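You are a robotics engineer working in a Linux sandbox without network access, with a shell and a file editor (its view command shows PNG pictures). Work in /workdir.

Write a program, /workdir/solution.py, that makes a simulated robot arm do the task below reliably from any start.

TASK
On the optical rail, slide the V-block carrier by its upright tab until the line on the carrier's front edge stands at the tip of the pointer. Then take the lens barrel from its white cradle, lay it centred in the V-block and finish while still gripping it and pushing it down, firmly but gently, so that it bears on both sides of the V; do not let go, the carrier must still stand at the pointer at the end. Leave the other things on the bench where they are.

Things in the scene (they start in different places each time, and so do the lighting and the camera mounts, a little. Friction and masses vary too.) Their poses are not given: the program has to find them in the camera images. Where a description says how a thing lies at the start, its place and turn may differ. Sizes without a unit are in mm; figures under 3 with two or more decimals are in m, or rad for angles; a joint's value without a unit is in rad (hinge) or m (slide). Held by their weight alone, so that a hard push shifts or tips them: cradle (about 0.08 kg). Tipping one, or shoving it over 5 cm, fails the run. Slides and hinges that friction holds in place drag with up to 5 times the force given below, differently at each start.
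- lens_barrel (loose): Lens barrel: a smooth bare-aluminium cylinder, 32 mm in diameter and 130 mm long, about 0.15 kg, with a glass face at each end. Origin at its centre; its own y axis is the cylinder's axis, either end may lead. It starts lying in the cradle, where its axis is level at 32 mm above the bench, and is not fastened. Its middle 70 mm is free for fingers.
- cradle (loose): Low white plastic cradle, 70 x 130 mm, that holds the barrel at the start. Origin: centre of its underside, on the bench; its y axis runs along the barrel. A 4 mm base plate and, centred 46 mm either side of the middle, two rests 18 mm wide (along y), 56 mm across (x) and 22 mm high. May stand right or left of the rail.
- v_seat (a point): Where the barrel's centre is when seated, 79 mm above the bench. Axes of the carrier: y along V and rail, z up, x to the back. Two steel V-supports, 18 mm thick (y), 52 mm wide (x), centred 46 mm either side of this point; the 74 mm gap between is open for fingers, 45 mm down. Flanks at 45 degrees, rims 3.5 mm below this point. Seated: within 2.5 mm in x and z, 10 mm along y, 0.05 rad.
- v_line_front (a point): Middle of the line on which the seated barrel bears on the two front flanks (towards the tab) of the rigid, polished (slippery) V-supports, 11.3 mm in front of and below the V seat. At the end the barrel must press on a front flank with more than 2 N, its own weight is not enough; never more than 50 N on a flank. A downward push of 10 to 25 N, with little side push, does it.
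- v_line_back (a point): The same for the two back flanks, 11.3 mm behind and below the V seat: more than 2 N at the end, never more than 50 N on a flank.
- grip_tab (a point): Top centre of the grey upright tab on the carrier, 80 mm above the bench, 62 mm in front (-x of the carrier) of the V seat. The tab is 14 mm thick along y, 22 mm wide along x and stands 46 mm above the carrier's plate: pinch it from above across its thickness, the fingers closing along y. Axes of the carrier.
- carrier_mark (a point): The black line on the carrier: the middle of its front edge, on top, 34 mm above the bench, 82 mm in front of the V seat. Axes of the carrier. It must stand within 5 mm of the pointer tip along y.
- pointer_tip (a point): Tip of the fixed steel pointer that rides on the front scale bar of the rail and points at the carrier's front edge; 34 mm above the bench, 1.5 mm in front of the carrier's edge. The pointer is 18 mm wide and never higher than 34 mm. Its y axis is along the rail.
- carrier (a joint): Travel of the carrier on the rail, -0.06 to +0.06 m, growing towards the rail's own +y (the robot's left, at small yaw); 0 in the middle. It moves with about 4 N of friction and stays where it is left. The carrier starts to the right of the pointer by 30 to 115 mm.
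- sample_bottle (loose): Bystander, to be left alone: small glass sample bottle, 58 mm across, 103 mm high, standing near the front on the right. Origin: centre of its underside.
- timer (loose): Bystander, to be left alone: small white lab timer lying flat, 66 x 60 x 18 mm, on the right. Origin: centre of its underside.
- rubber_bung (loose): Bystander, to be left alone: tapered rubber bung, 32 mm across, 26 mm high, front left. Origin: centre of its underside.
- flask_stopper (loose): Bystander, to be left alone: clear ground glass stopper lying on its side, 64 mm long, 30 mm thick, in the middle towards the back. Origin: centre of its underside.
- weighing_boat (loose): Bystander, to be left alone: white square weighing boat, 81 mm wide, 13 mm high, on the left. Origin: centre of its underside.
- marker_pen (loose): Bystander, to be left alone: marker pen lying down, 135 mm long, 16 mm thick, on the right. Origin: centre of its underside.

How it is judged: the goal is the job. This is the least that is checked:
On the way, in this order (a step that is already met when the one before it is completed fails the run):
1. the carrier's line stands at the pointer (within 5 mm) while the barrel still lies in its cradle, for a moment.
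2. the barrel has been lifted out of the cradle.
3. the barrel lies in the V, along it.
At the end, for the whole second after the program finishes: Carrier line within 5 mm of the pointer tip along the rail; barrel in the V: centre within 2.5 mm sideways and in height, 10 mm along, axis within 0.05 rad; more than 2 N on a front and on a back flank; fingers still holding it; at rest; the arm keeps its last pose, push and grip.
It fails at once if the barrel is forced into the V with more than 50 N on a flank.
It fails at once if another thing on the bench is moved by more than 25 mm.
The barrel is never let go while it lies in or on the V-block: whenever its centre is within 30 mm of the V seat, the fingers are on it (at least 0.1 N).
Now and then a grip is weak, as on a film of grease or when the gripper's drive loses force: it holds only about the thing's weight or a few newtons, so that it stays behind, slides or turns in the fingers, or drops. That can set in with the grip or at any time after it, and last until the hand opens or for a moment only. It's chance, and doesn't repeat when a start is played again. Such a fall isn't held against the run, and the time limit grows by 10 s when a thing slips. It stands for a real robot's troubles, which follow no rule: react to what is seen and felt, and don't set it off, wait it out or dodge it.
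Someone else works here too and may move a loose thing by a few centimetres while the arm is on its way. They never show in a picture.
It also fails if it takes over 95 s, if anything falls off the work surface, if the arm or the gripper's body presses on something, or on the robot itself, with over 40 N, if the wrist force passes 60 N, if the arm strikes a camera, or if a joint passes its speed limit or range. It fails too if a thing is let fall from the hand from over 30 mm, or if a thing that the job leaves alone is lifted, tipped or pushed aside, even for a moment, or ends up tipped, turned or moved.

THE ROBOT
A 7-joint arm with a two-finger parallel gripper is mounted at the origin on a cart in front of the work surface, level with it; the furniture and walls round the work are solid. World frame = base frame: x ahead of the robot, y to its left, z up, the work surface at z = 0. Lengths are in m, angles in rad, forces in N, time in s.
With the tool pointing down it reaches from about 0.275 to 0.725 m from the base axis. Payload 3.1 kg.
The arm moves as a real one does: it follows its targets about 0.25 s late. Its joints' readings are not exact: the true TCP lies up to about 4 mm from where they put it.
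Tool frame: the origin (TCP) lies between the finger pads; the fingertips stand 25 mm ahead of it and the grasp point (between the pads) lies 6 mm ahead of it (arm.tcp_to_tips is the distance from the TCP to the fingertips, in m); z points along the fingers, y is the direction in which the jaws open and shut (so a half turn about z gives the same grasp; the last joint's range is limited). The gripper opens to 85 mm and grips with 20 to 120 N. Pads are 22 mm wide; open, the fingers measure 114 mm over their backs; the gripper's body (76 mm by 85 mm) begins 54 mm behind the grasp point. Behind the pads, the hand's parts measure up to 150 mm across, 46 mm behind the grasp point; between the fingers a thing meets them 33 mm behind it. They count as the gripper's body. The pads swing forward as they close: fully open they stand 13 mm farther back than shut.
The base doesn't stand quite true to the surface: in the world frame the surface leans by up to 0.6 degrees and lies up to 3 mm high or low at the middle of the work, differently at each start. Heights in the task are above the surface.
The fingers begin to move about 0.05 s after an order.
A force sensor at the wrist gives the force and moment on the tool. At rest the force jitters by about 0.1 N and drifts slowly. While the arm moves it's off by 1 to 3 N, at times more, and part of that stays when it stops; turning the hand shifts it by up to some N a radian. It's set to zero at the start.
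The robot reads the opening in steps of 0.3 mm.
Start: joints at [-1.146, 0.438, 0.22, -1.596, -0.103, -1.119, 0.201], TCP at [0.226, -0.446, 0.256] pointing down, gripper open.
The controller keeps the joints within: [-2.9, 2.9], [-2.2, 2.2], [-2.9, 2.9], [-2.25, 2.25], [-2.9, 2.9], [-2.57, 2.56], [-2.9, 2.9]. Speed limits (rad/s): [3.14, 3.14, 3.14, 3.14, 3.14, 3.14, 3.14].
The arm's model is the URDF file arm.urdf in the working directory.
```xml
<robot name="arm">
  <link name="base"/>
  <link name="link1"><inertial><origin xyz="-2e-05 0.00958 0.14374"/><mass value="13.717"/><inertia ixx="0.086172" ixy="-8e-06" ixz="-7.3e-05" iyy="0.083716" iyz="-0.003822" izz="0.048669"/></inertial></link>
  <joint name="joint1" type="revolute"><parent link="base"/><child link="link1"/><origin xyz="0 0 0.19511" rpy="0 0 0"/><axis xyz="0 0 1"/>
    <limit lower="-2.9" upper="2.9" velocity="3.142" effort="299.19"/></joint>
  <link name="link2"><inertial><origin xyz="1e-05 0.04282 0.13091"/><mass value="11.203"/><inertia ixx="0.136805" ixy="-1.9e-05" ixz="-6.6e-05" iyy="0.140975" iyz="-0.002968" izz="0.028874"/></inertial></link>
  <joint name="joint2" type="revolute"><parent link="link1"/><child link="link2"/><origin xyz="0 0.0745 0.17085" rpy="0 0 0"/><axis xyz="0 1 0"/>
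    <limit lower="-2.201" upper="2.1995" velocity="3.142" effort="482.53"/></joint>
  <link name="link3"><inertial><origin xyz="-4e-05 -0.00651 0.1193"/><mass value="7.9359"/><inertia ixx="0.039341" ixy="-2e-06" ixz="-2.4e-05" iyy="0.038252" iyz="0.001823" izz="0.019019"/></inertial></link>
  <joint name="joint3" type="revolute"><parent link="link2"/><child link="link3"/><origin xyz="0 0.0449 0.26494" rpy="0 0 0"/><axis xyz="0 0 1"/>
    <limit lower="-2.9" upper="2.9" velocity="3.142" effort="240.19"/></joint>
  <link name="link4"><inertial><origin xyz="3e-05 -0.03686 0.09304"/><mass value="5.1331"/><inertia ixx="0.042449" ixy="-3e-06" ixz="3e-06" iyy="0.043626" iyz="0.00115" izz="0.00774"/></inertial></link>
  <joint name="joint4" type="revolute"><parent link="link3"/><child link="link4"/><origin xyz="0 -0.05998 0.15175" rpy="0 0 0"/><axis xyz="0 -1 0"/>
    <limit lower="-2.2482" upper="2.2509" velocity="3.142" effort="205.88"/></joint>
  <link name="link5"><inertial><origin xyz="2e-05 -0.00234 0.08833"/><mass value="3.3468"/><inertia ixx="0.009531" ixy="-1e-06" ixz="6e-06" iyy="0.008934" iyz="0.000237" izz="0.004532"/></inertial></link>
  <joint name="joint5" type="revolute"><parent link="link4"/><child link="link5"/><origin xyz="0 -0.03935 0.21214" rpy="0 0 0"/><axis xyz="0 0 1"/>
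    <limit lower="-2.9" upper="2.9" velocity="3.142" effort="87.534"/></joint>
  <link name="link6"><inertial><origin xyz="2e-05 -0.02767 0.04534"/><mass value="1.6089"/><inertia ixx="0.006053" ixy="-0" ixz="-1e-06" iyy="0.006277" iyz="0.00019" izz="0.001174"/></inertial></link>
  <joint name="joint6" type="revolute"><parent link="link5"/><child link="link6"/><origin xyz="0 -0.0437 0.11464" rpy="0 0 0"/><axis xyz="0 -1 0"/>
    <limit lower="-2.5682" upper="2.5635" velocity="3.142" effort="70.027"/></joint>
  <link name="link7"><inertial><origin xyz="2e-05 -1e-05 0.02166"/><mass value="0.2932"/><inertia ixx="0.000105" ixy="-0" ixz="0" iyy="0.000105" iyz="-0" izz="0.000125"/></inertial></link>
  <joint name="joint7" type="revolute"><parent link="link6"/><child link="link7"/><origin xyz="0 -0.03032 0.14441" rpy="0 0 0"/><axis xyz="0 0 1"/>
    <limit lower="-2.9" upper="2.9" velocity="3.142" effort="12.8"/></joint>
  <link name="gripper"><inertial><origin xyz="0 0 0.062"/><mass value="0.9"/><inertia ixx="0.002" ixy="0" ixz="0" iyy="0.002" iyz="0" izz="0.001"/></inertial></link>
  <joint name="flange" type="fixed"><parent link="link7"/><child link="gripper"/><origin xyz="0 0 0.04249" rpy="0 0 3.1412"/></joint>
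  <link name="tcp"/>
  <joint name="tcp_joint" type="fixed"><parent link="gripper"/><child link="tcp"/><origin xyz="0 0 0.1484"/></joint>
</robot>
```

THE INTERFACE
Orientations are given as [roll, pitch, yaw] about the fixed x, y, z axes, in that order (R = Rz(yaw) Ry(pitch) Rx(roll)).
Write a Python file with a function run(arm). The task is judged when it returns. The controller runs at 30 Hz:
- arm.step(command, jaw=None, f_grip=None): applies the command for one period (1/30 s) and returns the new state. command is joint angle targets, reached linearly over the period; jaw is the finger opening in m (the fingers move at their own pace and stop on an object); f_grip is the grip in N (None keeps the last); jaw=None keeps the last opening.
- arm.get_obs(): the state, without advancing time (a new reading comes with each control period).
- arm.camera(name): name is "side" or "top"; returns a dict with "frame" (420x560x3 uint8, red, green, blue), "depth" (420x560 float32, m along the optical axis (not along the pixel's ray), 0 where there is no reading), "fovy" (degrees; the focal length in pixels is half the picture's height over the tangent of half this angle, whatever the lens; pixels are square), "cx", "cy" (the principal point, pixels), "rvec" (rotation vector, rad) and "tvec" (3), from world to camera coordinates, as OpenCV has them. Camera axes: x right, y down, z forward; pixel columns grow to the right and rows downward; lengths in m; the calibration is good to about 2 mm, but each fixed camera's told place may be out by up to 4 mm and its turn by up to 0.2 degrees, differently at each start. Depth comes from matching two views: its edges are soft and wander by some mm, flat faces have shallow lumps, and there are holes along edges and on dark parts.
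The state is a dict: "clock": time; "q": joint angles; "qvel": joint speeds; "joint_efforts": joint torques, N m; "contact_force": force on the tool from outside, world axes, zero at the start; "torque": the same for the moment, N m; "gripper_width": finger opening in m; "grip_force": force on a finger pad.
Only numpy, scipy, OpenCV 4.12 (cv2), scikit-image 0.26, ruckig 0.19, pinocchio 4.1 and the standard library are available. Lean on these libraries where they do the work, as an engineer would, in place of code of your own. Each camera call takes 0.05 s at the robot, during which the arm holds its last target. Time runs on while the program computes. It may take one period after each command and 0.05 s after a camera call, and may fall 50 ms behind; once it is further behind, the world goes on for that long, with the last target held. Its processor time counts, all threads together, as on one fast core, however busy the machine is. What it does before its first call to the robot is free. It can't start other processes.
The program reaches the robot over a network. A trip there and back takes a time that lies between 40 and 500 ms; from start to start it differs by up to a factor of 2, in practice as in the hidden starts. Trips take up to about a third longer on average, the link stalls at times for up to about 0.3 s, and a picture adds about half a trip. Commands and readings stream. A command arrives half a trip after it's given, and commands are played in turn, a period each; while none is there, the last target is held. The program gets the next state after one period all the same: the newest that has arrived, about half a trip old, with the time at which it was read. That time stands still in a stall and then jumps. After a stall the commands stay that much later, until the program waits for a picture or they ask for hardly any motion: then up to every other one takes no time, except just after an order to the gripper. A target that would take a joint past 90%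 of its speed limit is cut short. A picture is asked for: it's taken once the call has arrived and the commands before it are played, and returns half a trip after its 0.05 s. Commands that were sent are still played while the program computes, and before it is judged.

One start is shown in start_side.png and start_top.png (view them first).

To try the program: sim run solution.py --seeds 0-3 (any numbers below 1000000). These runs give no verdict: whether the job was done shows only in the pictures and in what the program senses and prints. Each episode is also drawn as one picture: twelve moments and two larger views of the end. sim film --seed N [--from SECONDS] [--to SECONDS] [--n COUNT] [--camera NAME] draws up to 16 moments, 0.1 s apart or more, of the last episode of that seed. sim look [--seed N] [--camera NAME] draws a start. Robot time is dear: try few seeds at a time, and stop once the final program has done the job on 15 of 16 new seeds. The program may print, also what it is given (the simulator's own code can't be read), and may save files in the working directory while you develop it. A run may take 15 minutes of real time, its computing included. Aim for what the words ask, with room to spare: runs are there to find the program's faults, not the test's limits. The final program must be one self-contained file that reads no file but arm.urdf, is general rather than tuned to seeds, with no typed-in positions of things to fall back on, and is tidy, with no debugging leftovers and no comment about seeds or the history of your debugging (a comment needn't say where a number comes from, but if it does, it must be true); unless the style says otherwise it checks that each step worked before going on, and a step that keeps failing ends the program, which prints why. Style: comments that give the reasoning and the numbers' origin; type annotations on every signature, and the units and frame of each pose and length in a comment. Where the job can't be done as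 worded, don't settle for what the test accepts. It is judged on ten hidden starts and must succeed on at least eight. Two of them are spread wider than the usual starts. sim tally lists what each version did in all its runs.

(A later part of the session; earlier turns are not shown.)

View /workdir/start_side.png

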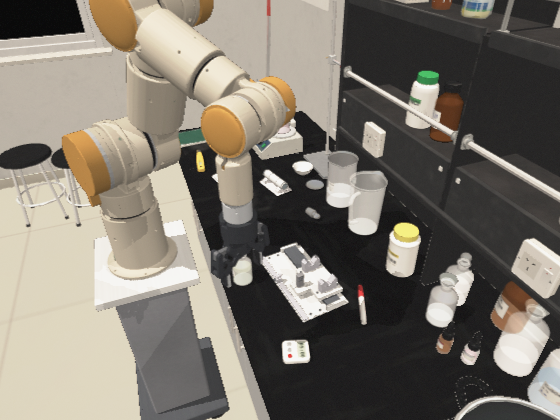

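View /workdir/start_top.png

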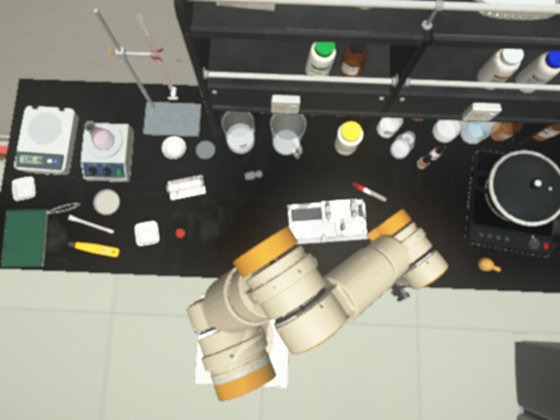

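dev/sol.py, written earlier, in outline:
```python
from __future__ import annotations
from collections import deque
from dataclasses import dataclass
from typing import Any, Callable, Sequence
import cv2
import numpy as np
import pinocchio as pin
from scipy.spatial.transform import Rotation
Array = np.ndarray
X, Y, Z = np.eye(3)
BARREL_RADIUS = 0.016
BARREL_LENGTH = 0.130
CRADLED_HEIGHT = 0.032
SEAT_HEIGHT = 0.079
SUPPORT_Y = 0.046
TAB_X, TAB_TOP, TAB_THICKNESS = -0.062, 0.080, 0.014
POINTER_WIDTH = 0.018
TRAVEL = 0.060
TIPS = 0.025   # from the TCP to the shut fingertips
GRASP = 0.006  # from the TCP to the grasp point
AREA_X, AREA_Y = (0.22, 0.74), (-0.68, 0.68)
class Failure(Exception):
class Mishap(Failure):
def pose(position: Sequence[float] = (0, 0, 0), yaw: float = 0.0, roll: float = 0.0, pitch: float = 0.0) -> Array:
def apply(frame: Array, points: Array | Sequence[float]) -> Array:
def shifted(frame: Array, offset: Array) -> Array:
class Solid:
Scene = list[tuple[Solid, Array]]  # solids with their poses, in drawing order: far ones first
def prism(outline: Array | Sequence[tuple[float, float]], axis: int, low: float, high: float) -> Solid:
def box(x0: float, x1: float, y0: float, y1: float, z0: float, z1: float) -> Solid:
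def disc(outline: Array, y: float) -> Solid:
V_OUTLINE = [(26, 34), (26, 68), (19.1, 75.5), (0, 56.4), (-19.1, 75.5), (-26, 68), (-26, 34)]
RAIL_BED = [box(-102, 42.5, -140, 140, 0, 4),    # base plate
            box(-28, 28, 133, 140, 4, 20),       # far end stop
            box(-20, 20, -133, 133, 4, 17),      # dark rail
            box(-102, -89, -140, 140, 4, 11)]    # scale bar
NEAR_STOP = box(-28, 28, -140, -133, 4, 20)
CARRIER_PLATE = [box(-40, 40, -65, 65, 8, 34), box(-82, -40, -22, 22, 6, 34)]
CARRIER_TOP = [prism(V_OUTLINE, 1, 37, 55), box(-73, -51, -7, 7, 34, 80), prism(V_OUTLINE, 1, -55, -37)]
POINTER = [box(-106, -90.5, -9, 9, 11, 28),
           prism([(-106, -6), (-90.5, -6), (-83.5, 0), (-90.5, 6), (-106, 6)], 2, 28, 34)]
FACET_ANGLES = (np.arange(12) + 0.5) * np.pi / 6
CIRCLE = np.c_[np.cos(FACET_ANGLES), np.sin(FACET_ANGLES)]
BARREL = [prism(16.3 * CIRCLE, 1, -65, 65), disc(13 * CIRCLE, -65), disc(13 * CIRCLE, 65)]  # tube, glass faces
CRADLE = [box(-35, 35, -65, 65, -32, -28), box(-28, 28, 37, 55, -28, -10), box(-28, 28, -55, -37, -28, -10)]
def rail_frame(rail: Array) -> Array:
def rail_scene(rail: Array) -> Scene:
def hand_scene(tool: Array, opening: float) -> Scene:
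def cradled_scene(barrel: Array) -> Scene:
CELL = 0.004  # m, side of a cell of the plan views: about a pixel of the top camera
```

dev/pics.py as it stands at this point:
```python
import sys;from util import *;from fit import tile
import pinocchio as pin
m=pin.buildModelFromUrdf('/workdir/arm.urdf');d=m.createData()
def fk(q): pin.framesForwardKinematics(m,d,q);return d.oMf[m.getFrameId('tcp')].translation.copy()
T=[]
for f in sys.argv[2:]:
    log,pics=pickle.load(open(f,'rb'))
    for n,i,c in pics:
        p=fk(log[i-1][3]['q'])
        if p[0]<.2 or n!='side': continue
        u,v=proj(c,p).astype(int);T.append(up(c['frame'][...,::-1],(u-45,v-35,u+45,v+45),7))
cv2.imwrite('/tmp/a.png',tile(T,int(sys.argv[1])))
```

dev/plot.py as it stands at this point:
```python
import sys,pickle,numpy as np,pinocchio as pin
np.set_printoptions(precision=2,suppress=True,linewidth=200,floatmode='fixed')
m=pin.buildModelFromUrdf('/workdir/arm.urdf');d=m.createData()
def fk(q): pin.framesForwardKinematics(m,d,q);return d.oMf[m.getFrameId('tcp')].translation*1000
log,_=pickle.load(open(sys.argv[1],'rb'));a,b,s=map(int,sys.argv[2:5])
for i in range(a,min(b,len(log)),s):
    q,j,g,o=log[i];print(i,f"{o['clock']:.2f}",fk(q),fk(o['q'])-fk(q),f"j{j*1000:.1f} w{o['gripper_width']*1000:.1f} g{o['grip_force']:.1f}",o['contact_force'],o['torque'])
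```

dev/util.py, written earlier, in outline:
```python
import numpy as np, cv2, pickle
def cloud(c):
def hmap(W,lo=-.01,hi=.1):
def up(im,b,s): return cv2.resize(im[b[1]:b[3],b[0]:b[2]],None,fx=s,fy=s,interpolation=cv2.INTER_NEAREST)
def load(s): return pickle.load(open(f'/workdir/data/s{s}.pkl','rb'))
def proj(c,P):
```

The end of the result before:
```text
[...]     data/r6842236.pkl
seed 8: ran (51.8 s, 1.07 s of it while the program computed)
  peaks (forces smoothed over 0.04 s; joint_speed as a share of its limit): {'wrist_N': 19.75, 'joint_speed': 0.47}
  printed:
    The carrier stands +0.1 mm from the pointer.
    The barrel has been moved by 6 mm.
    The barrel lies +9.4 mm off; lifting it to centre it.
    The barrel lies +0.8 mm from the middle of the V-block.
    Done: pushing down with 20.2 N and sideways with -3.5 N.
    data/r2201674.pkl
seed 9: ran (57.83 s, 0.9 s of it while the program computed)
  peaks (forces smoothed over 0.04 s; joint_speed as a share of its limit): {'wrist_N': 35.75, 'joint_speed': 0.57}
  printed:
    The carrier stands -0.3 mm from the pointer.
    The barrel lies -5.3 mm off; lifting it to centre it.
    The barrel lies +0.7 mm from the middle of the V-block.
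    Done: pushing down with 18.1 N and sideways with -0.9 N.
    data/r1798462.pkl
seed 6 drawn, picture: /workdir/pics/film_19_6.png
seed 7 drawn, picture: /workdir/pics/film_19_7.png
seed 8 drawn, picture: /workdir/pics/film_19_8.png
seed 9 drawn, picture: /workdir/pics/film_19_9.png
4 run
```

```bash
cd /workdir/dev; cat > an.py <<'E'
from sol import *
import pickle,sys
np.set_printoptions(precision=1,suppress=True,linewidth=160)
m=pin.buildModelFromUrdf('/workdir/arm.urdf');d=m.createData()
def fk(q): pin.framesForwardKinematics(m,d,q);return d.oMf[m.getFrameId('tcp')].homogeneous.copy()
for f in sys.argv[1:]:
    log,pics=pickle.load(open(f,'rb'));P=[Picture(n,c) for n,i,c in pics[:4]]
    a,b=locate_rail(P[0],P[1]);F=ModelFit(P[2],rail_scene,[a]);x=a.copy();x[3]=a[4];x=F.refine(x,(0,0,0,.0012,0),10)
    print(f,a*1000,'carrier - seen pointer %.1f'%((x[3]-a[4])*1000),[(n[0],i) for n,i,c in pics])
    N=np.array([np.linalg.norm(l[3]['contact_force']) for l in log]);on=np.flatnonzero(N>13)
    for g in np.split(on,np.flatnonzero(np.diff(on)>20)+1):
        if len(g): i=g[np.argmax(N[g])];print('   ',g[0],g[-1],'peak',i,log[i][3]['contact_force'],fk(log[i][3]['q'])[:3,3]*1000,round(log[i][3]['gripper_width']*1000,1))
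E
export OMP_NUM_THREADS=1; python an.py ../data/r1682379.pkl ../data/r6842236.pkl ../data/r2201674.pkl ../data/r1798462.pkl; python pics.py 4 ../data/r2201674.pkl ../data/r1798462.pkl
```

View /tmp/a.png

```text
../data/r1682379.pkl [ 532.9 -214.5  -49.5  -53.8    2.4] carrier - seen pointer 0.3 [('t', 37), ('s', 37), ('t', 684), ('s', 684), ('s', 815), ('s', 1065), ('s', 1273)]
    264 265 peak 265 [-6.6 11.  11.3] [ 432.4 -205.5   42. ] 22.6
    468 592 peak 509 [ -2.9 -10.2  19.9] [ 468.  -251.    85.8] 13.8
    1237 1290 peak 1274 [-7.5 -4.  19.3] [ 532.  -208.2   83.9] 30.9
../data/r6842236.pkl [ 561.5  239.9 -111.2  -36.5   15.7] carrier - seen pointer 9.6 [('t', 31), ('s', 31), ('t', 733), ('s', 733), ('s', 840), ('s', 1064), ('s', 1327)]
    502 612 peak 611 [-14.4  -3.6  36.2] [499.2 271.9  86.9] 14.1
    1212 1344 peak 1291 [-10.4   2.3  32.8] [559.2 264.8  87.9] 30.9
../data/r2201674.pkl [ 534.5 -145.9  115.1  -43.    13.8] carrier - seen pointer -1.0 [('t', 30), ('s', 30), ('t', 675), ('s', 675), ('s', 798), ('s', 822), ('s', 1036), ('s', 1226), ('s', 1427)]
    266 267 peak 266 [ 3.5 11.4 11.9] [ 435.2 -143.8   42. ] 21.5
    452 581 peak 486 [ 10.5 -13.   15.6] [ 478.9 -193.3   85.7] 13.8
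    738 738 peak 738 [12.3  6.   0.4] [551.   17.1 240.3] 64.1
    1203 1253 peak 1208 [ 7.2 11.3 14.4] [ 535.3 -130.1   85.3] 30.9
    1343 1444 peak 1442 [ 3.6 11.  18.5] [ 536.4 -139.4   85.3] 30.9
../data/r1798462.pkl [503.6 314.6 105.9 -37.6  26.3] carrier - seen pointer 1.2 [('t', 31), ('s', 31), ('t', 772), ('s', 772), ('s', 875), ('s', 1121), ('s', 1444), ('s', 1607)]
    534 644 peak 642 [-16.4  -3.2  32.1] [433.  336.   86.8] 13.8
    1293 1453 peak 1422 [-9.9  2.8 22.8] [494.9 342.2  83.7] 30.9
    1587 1624 peak 1608 [-6.3  1.8 16.4] [494.2 348.   83.8] 30.9
```

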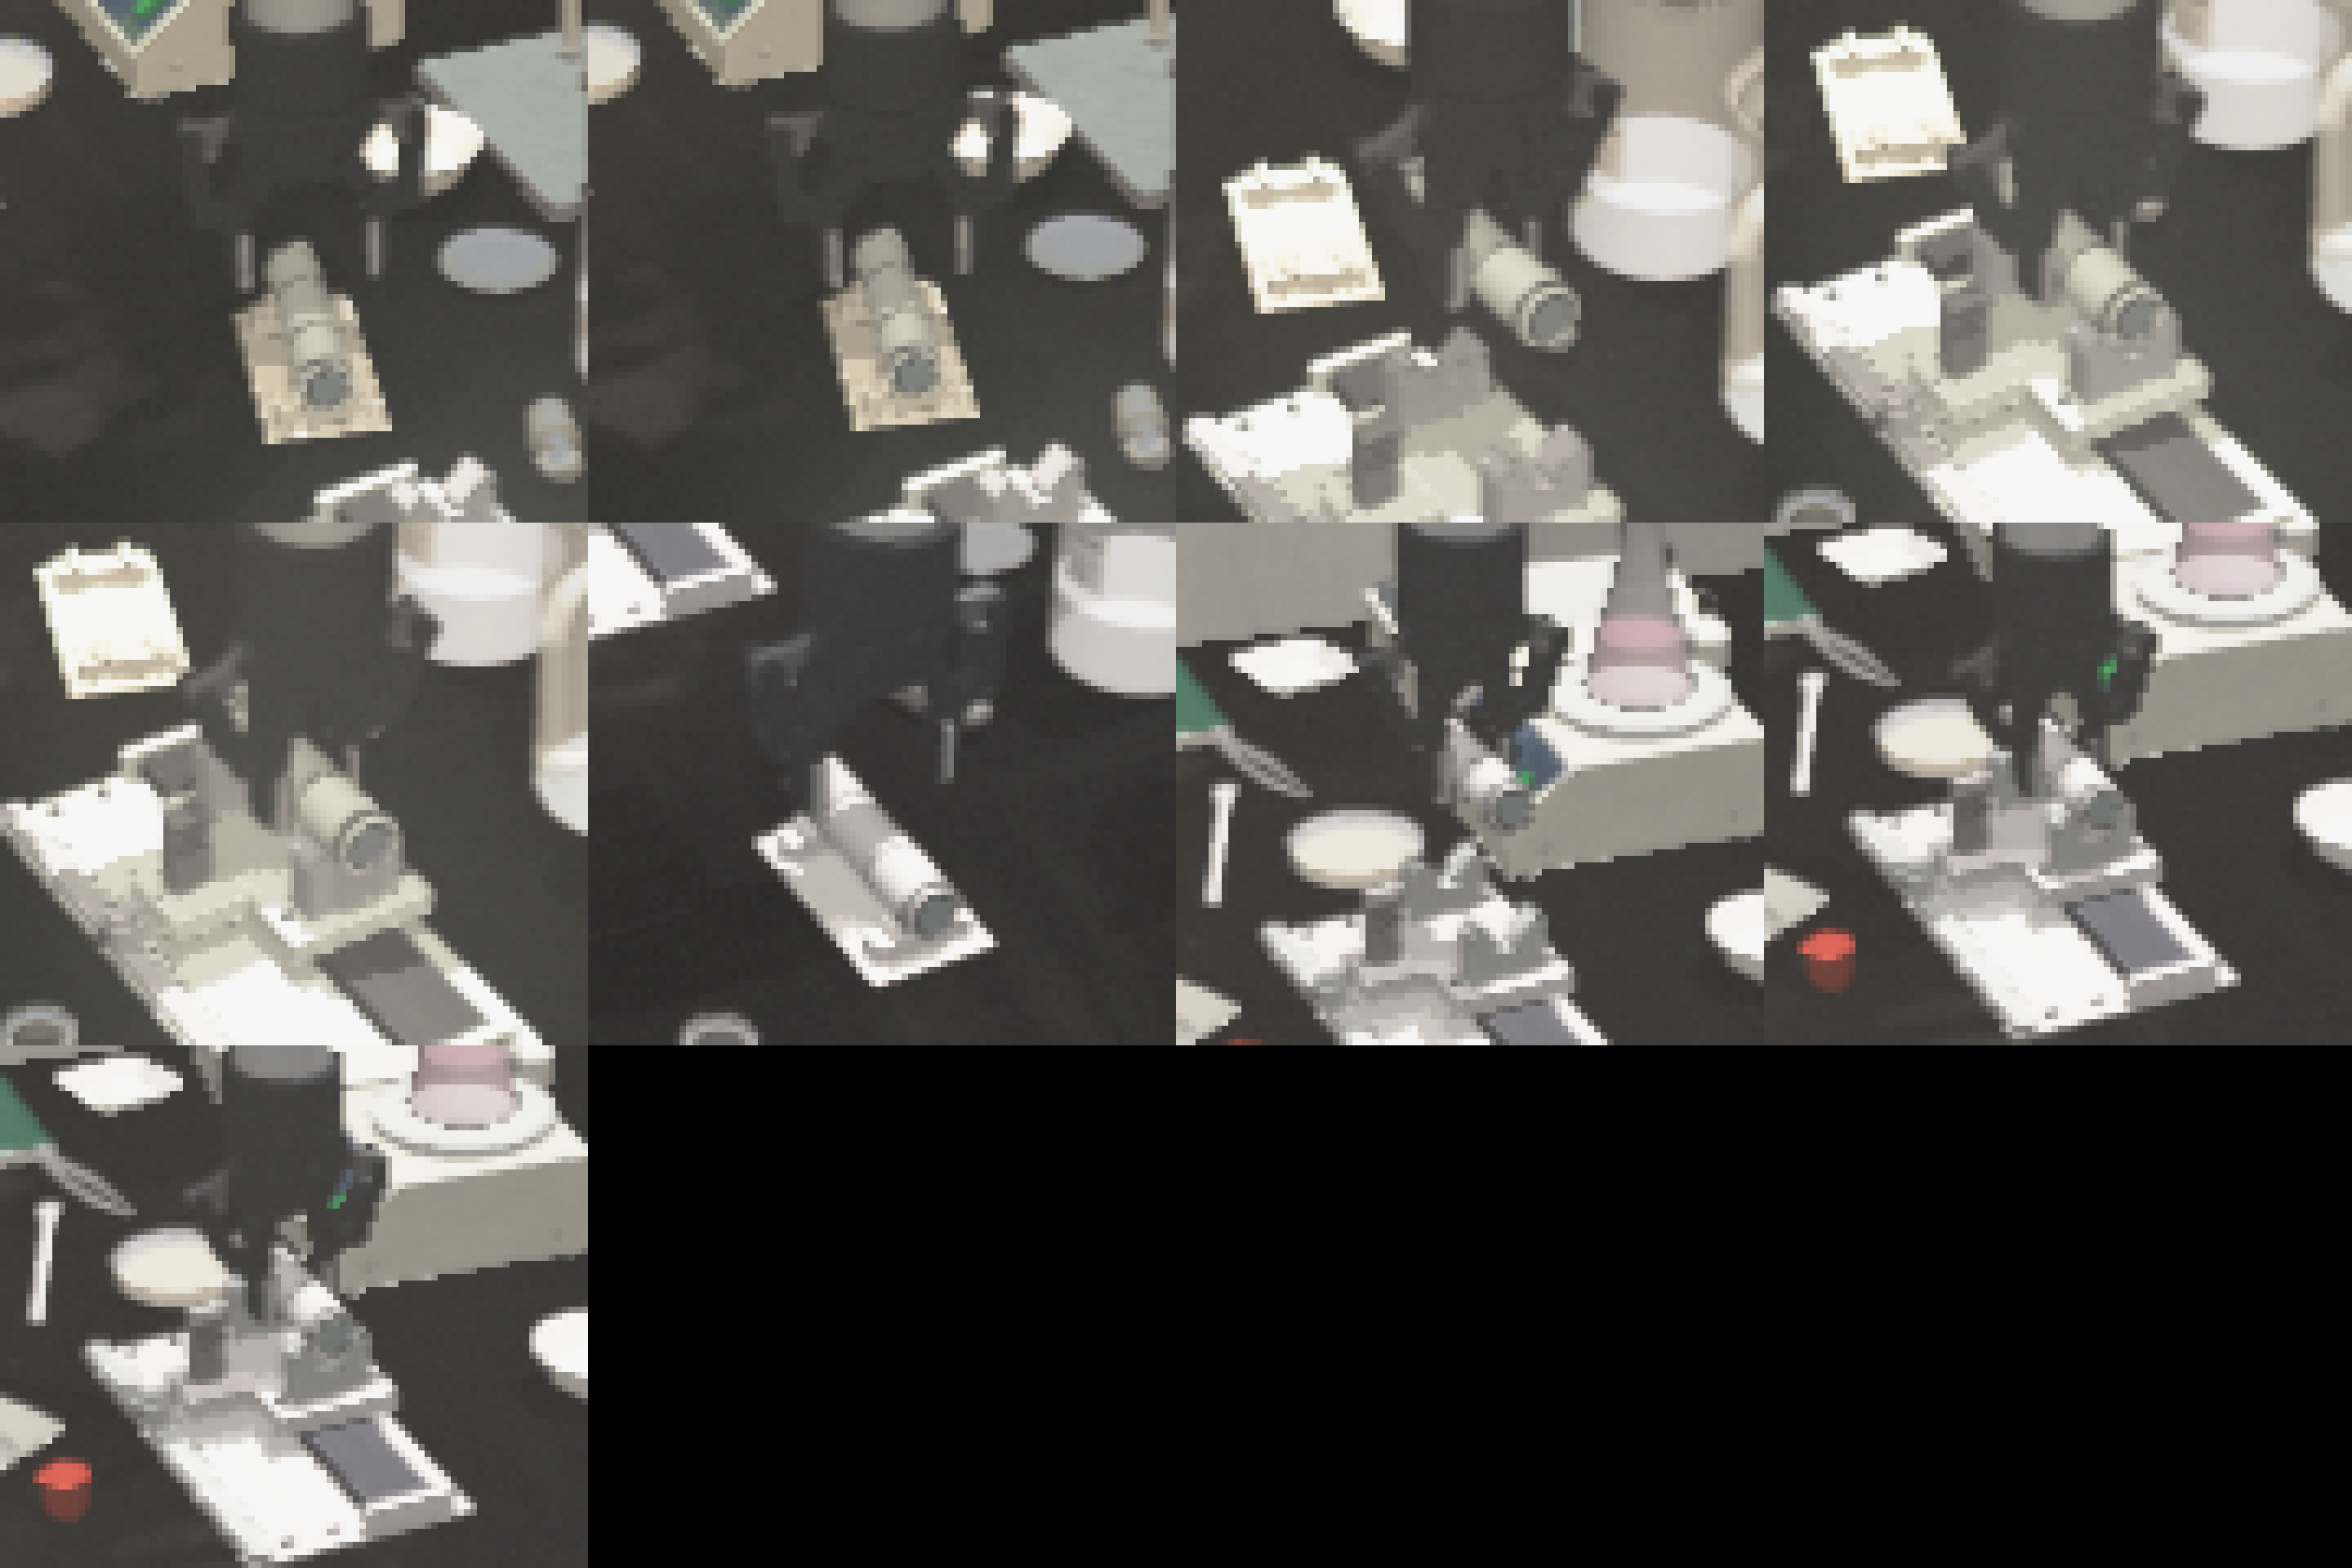

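```bash
cd /workdir; python dev/plot.py data/r6842236.pkl 150 320 4; python dev/plot.py data/r6842236.pkl 400 640 5;  python dev/plot.py data/r6842236.pkl 1190 1330 5; cd dev; python -c "
from util import *
log,pics=pickle.load(open('../data/r6842236.pkl','rb'));T=[]
for k in (1,3,0,2):
    c=pics[k][2];u,v=proj(c,[.50,.265,.03]).astype(int);T.append(cv2.resize(c['frame'][v-25:v+25,u-30:u+30,::-1],None,fx=14,fy=14,interpolation=0))
cv2.imwrite('/tmp/a.png',np.vstack([np.hstack(T[:2]),np.hstack(T[2:])]))"
```

View /tmp/a.png

```text
150 5.75 [460.55 267.81  64.00] [ 0.02  0.36 22.17] j50.0 w50.0 g0.0 [-2.66  1.26 -0.46] [0.04 0.06 0.03]
154 5.88 [460.55 267.81  64.00] [-0.51  0.55  8.21] j50.0 w50.0 g0.0 [-2.30  1.24 -0.13] [0.04 0.07 0.04]
158 6.02 [460.55 267.81  64.00] [-0.14  1.01  3.41] j50.0 w50.0 g0.0 [-2.13  1.07  0.19] [0.04 0.07 0.03]
162 6.15 [460.55 267.81  64.00] [0.04 1.23 1.78] j50.0 w50.0 g0.0 [-2.04  1.47  0.13] [0.05 0.06 0.05]
166 6.28 [460.55 267.81  64.00] [-0.14  1.17  0.89] j50.0 w50.0 g0.0 [-2.56  1.14  0.20] [0.04 0.06 0.03]
170 6.41 [460.55 267.81  64.00] [-0.29  1.10  0.44] j50.0 w50.0 g0.0 [-2.39  1.15  0.06] [0.04 0.04 0.02]
174 6.54 [460.55 267.81  64.00] [-0.39  1.05  0.20] j50.0 w50.0 g0.0 [-2.15  1.32 -0.00] [0.04 0.07 0.03]
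178 6.68 [460.55 267.81  64.00] [-0.46  1.02  0.08] j50.0 w50.0 g0.0 [-2.28  1.26  0.26] [0.04 0.06 0.03]
182 6.82 [460.55 267.81  64.00] [-0.32  0.74  0.03] j50.0 w50.0 g0.0 [-2.10  1.25  0.49] [0.03 0.06 0.02]
186 6.95 [460.55 267.81  64.00] [-0.14  0.35 -0.01] j50.0 w50.0 g0.0 [-2.41  1.36  0.27] [0.02 0.07 0.03]
190 7.08 [460.55 267.81  63.20] [-0.09  0.23  0.78] j50.0 w50.0 g0.0 [-2.27  1.24  0.27] [0.04 0.07 0.03]
194 7.22 [460.55 267.81  61.60] [-0.11  0.21  2.33] j50.0 w50.0 g0.0 [-2.09  1.38  0.51] [0.04 0.05 0.03]
198 7.35 [460.55 267.81  60.00] [0.04 0.30 3.16] j50.0 w50.0 g0.0 [-1.91  1.60  0.04] [0.05 0.07 0.02]
202 7.48 [460.55 267.81  58.40] [-0.09  0.23  3.36] j50.0 w50.0 g0.0 [-2.13  1.31 -0.07] [0.05 0.06 0.04]
206 7.61 [460.55 267.81  56.80] [-0.10  0.23  3.55] j50.0 w50.0 g0.0 [-2.41  1.43  0.31] [0.03 0.06 0.04]
210 7.75 [460.55 267.81  55.20] [-0.10  0.23  3.51] j50.0 w50.0 g0.0 [-1.95  1.44 -0.05] [0.03 0.06 0.04]
214 7.88 [460.55 267.81  53.60] [-0.09  0.24  3.53] j50.0 w50.0 g0.0 [-2.37  1.55  0.38] [0.04 0.08 0.03]
218 8.02 [460.55 267.81  52.00] [-0.08  0.25  3.55] j50.0 w50.0 g0.0 [-2.40  1.31  0.49] [0.04 0.07 0.04]
222 8.15 [460.55 267.81  50.40] [-0.03  0.08  3.58] j50.0 w50.0 g0.0 [-2.62  1.46 -0.08] [0.04 0.08 0.04]
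226 8.28 [460.55 267.81  48.80] [ 0.01 -0.01  3.59] j50.0 w50.0 g0.0 [-2.14  1.08  0.11] [0.05 0.07 0.02]
230 8.41 [460.55 267.81  47.20] [ 0.02 -0.03  3.70] j50.0 w50.0 g0.0 [-2.55  1.66  0.04] [0.03 0.06 0.02]
234 8.54 [460.55 267.81  45.60] [-0.00  0.02  3.70] j50.0 w50.0 g0.0 [-2.41  1.32  0.24] [0.04 0.05 0.02]
238 8.68 [460.55 267.81  44.00] [-0.04  0.07  3.60] j50.0 w50.0 g0.0 [-2.33  1.26 -0.14] [0.05 0.07 0.03]
242 8.81 [460.55 267.81  42.40] [-0.04  0.08  3.69] j50.0 w50.0 g0.0 [-2.25  1.49  0.07] [0.03 0.07 0.03]
246 8.95 [460.55 267.81  42.00] [ 0.15 -0.27  2.39] j50.0 w50.0 g0.0 [-2.20  1.14  0.22] [0.03 0.08 0.04]
250 9.08 [460.55 267.81  42.00] [ 0.06 -0.28  0.94] j50.0 w50.0 g0.0 [-2.22  1.62 -0.05] [0.03 0.06 0.02]
254 9.21 [460.55 267.81  42.00] [ 0.07 -0.22  0.36] j50.0 w50.0 g0.0 [-2.36  1.48 -0.15] [0.04 0.06 0.03]
258 9.35 [460.55 267.81  42.00] [ 0.14 -0.18  0.18] j50.0 w50.0 g0.0 [-2.30  1.37  0.20] [0.05 0.07 0.03]
262 9.47 [460.55 267.81  42.00] [ 0.14 -0.19  0.11] j47.6 w49.7 g0.0 [-2.32  1.31  0.14] [0.03 0.08 0.02]
266 9.62 [460.55 267.81  42.00] [ 0.13 -0.20  0.05] j45.2 w47.1 g0.0 [-2.31  1.41  0.06] [0.04 0.07 0.03]
270 9.74 [460.55 267.81  42.00] [ 0.12 -0.19  0.03] j42.8 w45.0 g0.0 [-2.47  1.38  0.17] [0.02 0.06 0.03]
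274 9.88 [460.55 267.81  42.00] [ 0.11 -0.20  0.02] j40.4 w42.3 g0.0 [-2.27  1.30  0.09] [0.03 0.07 0.03]
278 10.02 [460.55 267.81  42.00] [ 0.11 -0.21  0.01] j38.0 w39.9 g0.0 [-2.48  1.39  0.16] [0.02 0.07 0.02]
282 10.13 [460.55 267.81  42.00] [ 0.11 -0.20  0.01] j35.6 w38.0 g0.0 [-2.33  1.44  0.06] [0.04 0.08 0.03]
286 10.28 [460.55 267.81  42.00] [ 0.11 -0.21  0.01] j33.2 w35.4 g0.0 [-2.27  1.48  0.13] [0.04 0.07 0.05]
290 10.40 [460.55 267.81  42.00] [0.24 0.35 0.15] j50.0 w33.2 g1.1 [-3.15  3.17  2.59] [0.54 0.20 0.07]
294 10.54 [460.55 267.81  42.00] [ 0.30 -0.38 -0.05] j50.0 w47.1 g0.0 [-2.27  0.96  0.46] [0.03 0.05 0.05]
298 10.68 [460.55 267.81  43.60] [ 0.16 -0.32 -1.65] j50.0 w50.0 g0.0 [-2.75  1.05  0.28] [0.01 0.07 0.04]
302 10.81 [460.55 267.81  56.66] [  0.08   0.04 -14.70] j50.0 w50.0 g0.0 [-2.67  1.42  0.02] [0.07 0.08 0.03]
306 10.94 [460.55 267.81  81.00] [ -0.11  -0.31 -38.90] j50.0 w50.0 g0.0 [-1.52  1.77 -0.67] [0.09 0.01 0.02]
310 11.07 [460.55 267.81 105.34] [ -3.40  -3.28 -53.56] j50.0 w50.0 g0.0 [-2.16  1.16 -1.15] [0.00 0.09 0.02]
314 11.22 [460.55 267.81 118.40] [ -0.25  -2.02 -42.35] j50.0 w50.0 g0.0 [-3.29  0.73  0.27] [0.05 0.03 0.02]
318 11.34 [460.60 267.74 120.00] [  0.52  -1.70 -23.74] j50.0 w50.0 g0.0 [-1.80  1.37  1.01] [0.03 0.06 0.03]
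400 14.08 [492.53 211.77  90.33] [ 0.15 -0.10  7.75] j50.0 w50.0 g0.0 [-2.37  1.30 -0.02] [0.04 0.07 0.04]
405 14.24 [492.53 211.77  87.00] [ 0.10 -0.11  7.10] j50.0 w50.0 g0.0 [-2.76  1.23  0.40] [0.04 0.06 0.04]
410 14.41 [492.53 211.77  87.00] [ 0.02 -0.13  2.96] j50.0 w50.0 g0.0 [-1.90  1.34  0.00] [0.04 0.06 0.03]
415 14.57 [492.53 211.77  87.00] [-0.04 -0.17  0.79] j50.0 w50.0 g0.0 [-2.41  1.30 -0.18] [0.04 0.07 0.03]
420 14.75 [492.53 211.77  87.00] [ 0.11 -0.09  0.34] j50.0 w50.0 g0.0 [-2.36  1.36  0.11] [0.04 0.08 0.02]
425 14.92 [492.53 211.77  87.00] [ 0.08 -0.09  0.15] j47.0 w49.2 g0.0 [-2.08  1.14  0.15] [0.03 0.07 0.03]
430 15.08 [492.53 211.77  87.00] [ 0.05 -0.10  0.07] j44.0 w46.3 g0.0 [-2.26  0.92  0.20] [0.03 0.08 0.02]
435 15.22 [492.53 211.77  87.00] [-0.05  0.23  0.00] j41.0 w43.9 g0.0 [-2.06  1.10 -0.21] [0.03 0.08 0.04]
440 15.42 [492.53 211.77  87.00] [-0.04  0.20 -0.00] j38.6 w40.7 g0.0 [-2.24  1.23 -0.22] [0.03 0.06 0.03]
445 15.57 [492.53 211.77  87.00] [-0.05  0.20 -0.01] j35.6 w38.6 g0.0 [-2.59  0.92  0.01] [0.04 0.06 0.03]
450 15.75 [492.53 211.77  87.00] [-0.05  0.20 -0.02] j32.6 w35.4 g0.0 [-2.35  1.07 -0.03] [0.02 0.07 0.03]
455 15.92 [492.53 211.77  87.00] [-0.04  0.19 -0.01] j29.6 w32.5 g0.0 [-2.26  0.99 -0.13] [0.03 0.07 0.03]
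460 16.08 [492.53 211.77  87.00] [-0.05  0.19 -0.01] j26.6 w29.3 g0.0 [-2.48  0.99  0.18] [0.03 0.07 0.03]
465 16.25 [492.53 211.77  87.00] [-0.05  0.19 -0.01] j23.6 w26.3 g0.0 [-2.55  1.21  0.14] [0.03 0.06 0.04]
470 16.41 [492.53 211.77  87.00] [-0.04  0.18 -0.01] j20.6 w23.7 g0.0 [-2.33  1.09 -0.02] [0.03 0.07 0.01]
475 16.57 [492.53 211.77  87.00] [-0.04  0.18 -0.01] j17.6 w20.7 g0.0 [-2.20  1.16  0.23] [0.03 0.06 0.05]
480 16.75 [492.53 211.77  87.00] [-0.18 -0.94  0.04] j13.8 w17.6 g3.4 [-2.88 -5.03  2.25] [-1.27  0.20  0.06]
485 16.92 [492.53 211.77  87.00] [-0.28 -2.05  0.06] j13.8 w14.1 g9.9 [-5.13 -6.98  8.73] [-1.53  0.58  0.07]
490 17.07 [492.57 212.12  87.00] [-0.32 -2.40  0.07] j13.8 w14.1 g9.7 [-5.26 -6.52  8.54] [-1.46  0.68  0.06]
495 17.25 [492.80 214.22  87.00] [-0.55 -4.49  0.07] j13.8 w14.1 g9.8 [-5.29 -6.72  8.18] [-1.48  0.67  0.06]
500 17.42 [493.32 218.85  87.00] [-1.06 -9.12  0.07] j13.8 w14.1 g9.8 [-5.30 -6.87  8.24] [-1.49  0.67  0.09]
505 17.57 [494.12 225.97  87.00] [ -1.85 -16.25  -0.03] j13.8 w14.1 g12.0 [-8.73 -6.60 23.49] [-1.41  1.46  0.13]
510 17.73 [495.12 234.95  87.00] [ -2.59 -23.22  -0.03] j13.8 w14.1 g13.9 [-11.73  -7.49  26.08] [-1.56  2.04  0.16]
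515 17.92 [496.21 244.75  87.00] [ -2.89 -25.67   0.03] j13.8 w14.1 g14.4 [-13.03  -6.63  28.05] [-1.51  2.35  0.16]
520 18.08 [497.27 254.19  87.00] [ -3.02 -26.57   0.10] j13.8 w14.1 g14.8 [-14.78  -7.04  30.02] [-1.52  2.64  0.10]
525 18.24 [498.16 262.16  87.00] [ -2.92 -25.57   0.13] j13.8 w14.1 g14.7 [-14.96  -6.67  28.87] [-1.47  2.68  0.10]
530 18.42 [498.79 267.83  87.00] [ -2.40 -21.66  -0.02] j13.8 w14.1 g15.3 [-16.23  -6.69  30.85] [-1.45  2.86  0.07]
535 18.58 [499.13 270.90  87.00] [ -1.90 -16.87   0.06] j13.8 w14.1 g15.6 [-17.46  -6.51  32.76] [-1.39  3.12  0.07]
540 18.75 [499.23 271.79  87.00] [ -1.25 -12.02  -0.13] j13.8 w14.1 g15.3 [-15.87  -6.63  29.79] [-1.36  2.90  0.07]
545 18.92 [499.24 271.81  87.00] [-0.89 -8.80 -0.11] j13.8 w14.1 g15.5 [-16.94  -6.13  31.07] [-1.34  3.02  0.06]
550 19.08 [499.24 271.81  87.00] [-0.76 -7.53 -0.10] j13.8 w14.1 g15.6 [-16.65  -6.72  30.47] [-1.34  3.02  0.06]
555 19.24 [499.26 272.01  87.00] [-0.75 -7.41 -0.09] j13.8 w14.1 g15.7 [-16.83  -6.50  30.74] [-1.34  3.04  0.08]
560 19.41 [499.37 273.01  87.00] [-0.85 -8.31 -0.09] j13.8 w14.1 g15.7 [-16.97  -6.86  30.44] [-1.35  3.05  0.06]
565 19.57 [499.48 274.00  87.00] [-0.91 -8.85 -0.09] j13.8 w14.1 g15.8 [-16.77  -6.38  30.69] [-1.34  3.06  0.07]
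570 19.74 [499.59 274.99  87.00] [-0.93 -8.98 -0.08] j13.8 w14.1 g15.8 [-16.98  -6.40  30.62] [-1.35  3.10  0.07]
575 19.92 [499.70 275.99  87.00] [-0.93 -8.96 -0.07] j13.8 w14.1 g15.9 [-17.46  -6.19  31.13] [-1.32  3.13  0.07]
580 20.08 [499.81 276.98  87.00] [-0.93 -8.97 -0.06] j13.8 w14.1 g15.9 [-17.57  -6.29  31.69] [-1.32  3.16  0.06]
585 20.25 [499.91 277.83  87.00] [-0.92 -8.84 -0.05] j13.8 w14.1 g16.0 [-17.55  -6.17  31.64] [-1.32  3.18  0.08]
590 20.42 [499.98 278.45  87.00] [-0.89 -8.50 -0.05] j13.8 w14.1 g16.0 [-17.92  -6.07  31.95] [-1.33  3.23  0.06]
595 20.58 [500.02 278.84  87.00] [-0.85 -8.08 -0.04] j13.8 w14.1 g16.1 [-18.08  -6.46  32.06] [-1.33  3.26  0.05]
600 20.75 [500.06 279.17  87.00] [-0.82 -7.83 -0.04] j13.8 w14.1 g16.1 [-17.99  -6.25  32.52] [-1.31  3.28  0.05]
605 20.92 [499.25 271.51  86.97] [0.02 0.23 0.00] j13.8 w14.1 g16.1 [-18.18  -6.04  32.54] [-1.31  3.29  0.06]
610 21.07 [499.25 271.51  86.97] [ 0.02  0.36 -0.01] j50.0 w14.1 g16.1 [-17.18  -5.20  34.52] [-1.08  3.07  0.07]
615 21.24 [499.25 271.51  86.97] [-0.70  0.36 -3.44] j50.0 w22.3 g0.0 [-1.96  1.72 -1.57] [0.06 0.08 0.02]
620 21.42 [499.25 271.51  86.97] [-1.36 -0.97 -3.72] j50.0 w48.4 g0.0 [-2.63  0.97 -0.46] [0.04 0.10 0.03]
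625 21.57 [499.25 271.51  92.93] [-0.35 -0.11 -7.43] j50.0 w50.0 g0.0 [-2.43  1.17 -0.08] [0.05 0.07 0.03]
630 21.75 [499.25 271.51 121.74] [  0.16   0.60 -34.09] j50.0 w50.0 g0.0 [-2.19  0.99 -0.73] [0.03 0.07 0.03]
635 21.92 [499.25 271.51 168.43] [ -2.94  -1.51 -69.06] j50.0 w50.0 g0.0 [-2.75  1.13 -1.61] [0.03 0.12 0.03]
1190 41.53 [560.87 265.06  91.40] [ 0.06 -0.16  1.99] j0.0 w30.9 g44.6 [-5.37 -1.18 -1.29] [-0.01  0.14  0.06]
1195 41.71 [560.87 265.06  90.40] [ 0.07 -0.15  1.87] j0.0 w30.9 g44.6 [-4.86 -1.16 -1.55] [-0.01  0.13  0.07]
1200 41.87 [560.87 265.06  89.40] [ 0.06 -0.16  1.89] j0.0 w30.9 g44.6 [-4.84 -1.36 -1.63] [-0.04  0.12  0.07]
1205 42.03 [560.87 265.06  88.40] [ 0.05 -0.16  1.88] j0.0 w30.9 g44.6 [-5.30 -1.45 -1.19] [0.00 0.16 0.08]
1210 42.19 [560.71 264.92  89.68] [-0.08  0.03 -0.06] j0.0 w30.9 g45.1 [-8.31 -1.36  4.72] [0.05 0.74 0.10]
1215 42.38 [560.52 264.94  89.41] [-0.18  0.07 -0.15] j0.0 w30.9 g45.5 [-10.60  -0.87   8.12] [0.17 1.15 0.11]
1220 42.53 [560.29 264.96  89.18] [-0.08  0.04 -0.06] j0.0 w30.9 g45.4 [-10.05  -0.38   7.32] [0.24 1.05 0.09]
1225 42.70 [560.08 265.00  88.92] [-0.21 -0.07 -0.11] j0.0 w30.9 g45.3 [-9.54 -0.14  6.93] [0.27 1.00 0.10]
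1230 42.87 [559.87 265.03  88.66] [-0.23 -0.14 -0.08] j0.0 w30.9 g45.3 [-10.06  -0.20   7.34] [0.30 1.04 0.09]
1235 43.03 [559.65 265.07  88.42] [-0.23 -0.20 -0.07] j0.0 w30.9 g45.4 [-10.38   0.01   7.72] [0.31 1.10 0.11]
1240 43.21 [559.42 265.11  88.19] [-0.13 -0.26  0.00] j0.0 w30.9 g45.6 [-10.67   0.13   9.86] [0.31 1.16 0.13]
1245 43.36 [559.18 265.15  88.02] [ 0.08 -0.29  0.12] j0.0 w30.9 g45.8 [-10.94   0.20  12.07] [0.30 1.21 0.17]
1250 43.36 [559.13 265.16  87.99] [ 0.13 -0.30  0.14] j0.0 w30.9 g45.8 [-10.94   0.20  12.07] [0.30 1.21 0.17]
1255 43.70 [558.97 265.18  87.96] [ 0.26 -0.32  0.10] j0.0 w30.9 g46.2 [-11.21   0.26  16.31] [0.29 1.30 0.19]
1260 43.88 [558.68 265.23  87.96] [ 0.54 -0.38  0.09] j0.0 w30.9 g46.3 [-12.04   0.59  17.39] [0.37 1.39 0.19]
1265 44.04 [558.39 265.29  87.98] [ 0.84 -0.43  0.04] j0.0 w30.9 g46.4 [-12.06   0.54  19.08] [0.38 1.39 0.18]
1270 44.21 [558.09 265.34  88.06] [ 1.12 -0.48 -0.06] j0.0 w30.9 g46.6 [-11.88   0.84  21.74] [0.41 1.39 0.19]
1275 44.38 [557.80 265.39  88.21] [ 1.42 -0.54 -0.23] j0.0 w30.9 g46.9 [-11.35   1.01  24.21] [0.42 1.35 0.20]
1280 44.54 [557.52 265.45  88.43] [ 1.69 -0.60 -0.47] j0.0 w30.9 g47.1 [-11.23   1.22  26.99] [0.48 1.31 0.21]
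1285 44.70 [557.24 265.51  88.72] [ 1.96 -0.67 -0.79] j0.0 w30.9 g47.3 [-11.00   1.37  29.41] [0.50 1.25 0.22]
1290 44.87 [556.97 265.58  89.07] [ 2.22 -0.74 -1.17] j0.0 w30.9 g47.6 [-10.95   2.26  32.53] [0.70 1.23 0.22]
1295 45.04 [556.98 265.63  89.46] [ 2.19 -0.79 -1.52] j0.0 w30.9 g47.2 [-8.53  2.51 26.96] [0.70 0.73 0.25]
1300 45.21 [556.99 265.68  89.73] [ 2.16 -0.85 -1.76] j0.0 w30.9 g46.9 [-6.70  2.47 23.32] [0.75 0.42 0.23]
1305 45.37 [556.99 265.74  89.89] [ 2.15 -0.91 -1.90] j0.0 w30.9 g46.7 [-6.33  2.37 21.05] [0.75 0.29 0.23]
1310 45.54 [557.00 265.78  89.96] [ 2.15 -0.94 -1.95] j0.0 w30.9 g46.5 [-6.06  2.39 19.57] [0.74 0.23 0.24]
1315 45.70 [557.00 265.78  89.96] [ 2.15 -0.94 -1.95] j0.0 w30.9 g46.5 [-5.72  2.29 18.97] [0.74 0.21 0.25]
1320 45.87 [557.00 265.78  89.96] [ 2.14 -0.94 -1.95] j0.0 w30.9 g46.5 [-5.62  2.44 18.44] [0.74 0.18 0.25]
1325 46.03 [557.00 265.78  89.96] [ 2.15 -0.94 -1.95] j0.0 w30.9 g46.4 [-5.69  2.30 18.52] [0.72 0.19 0.24]
```

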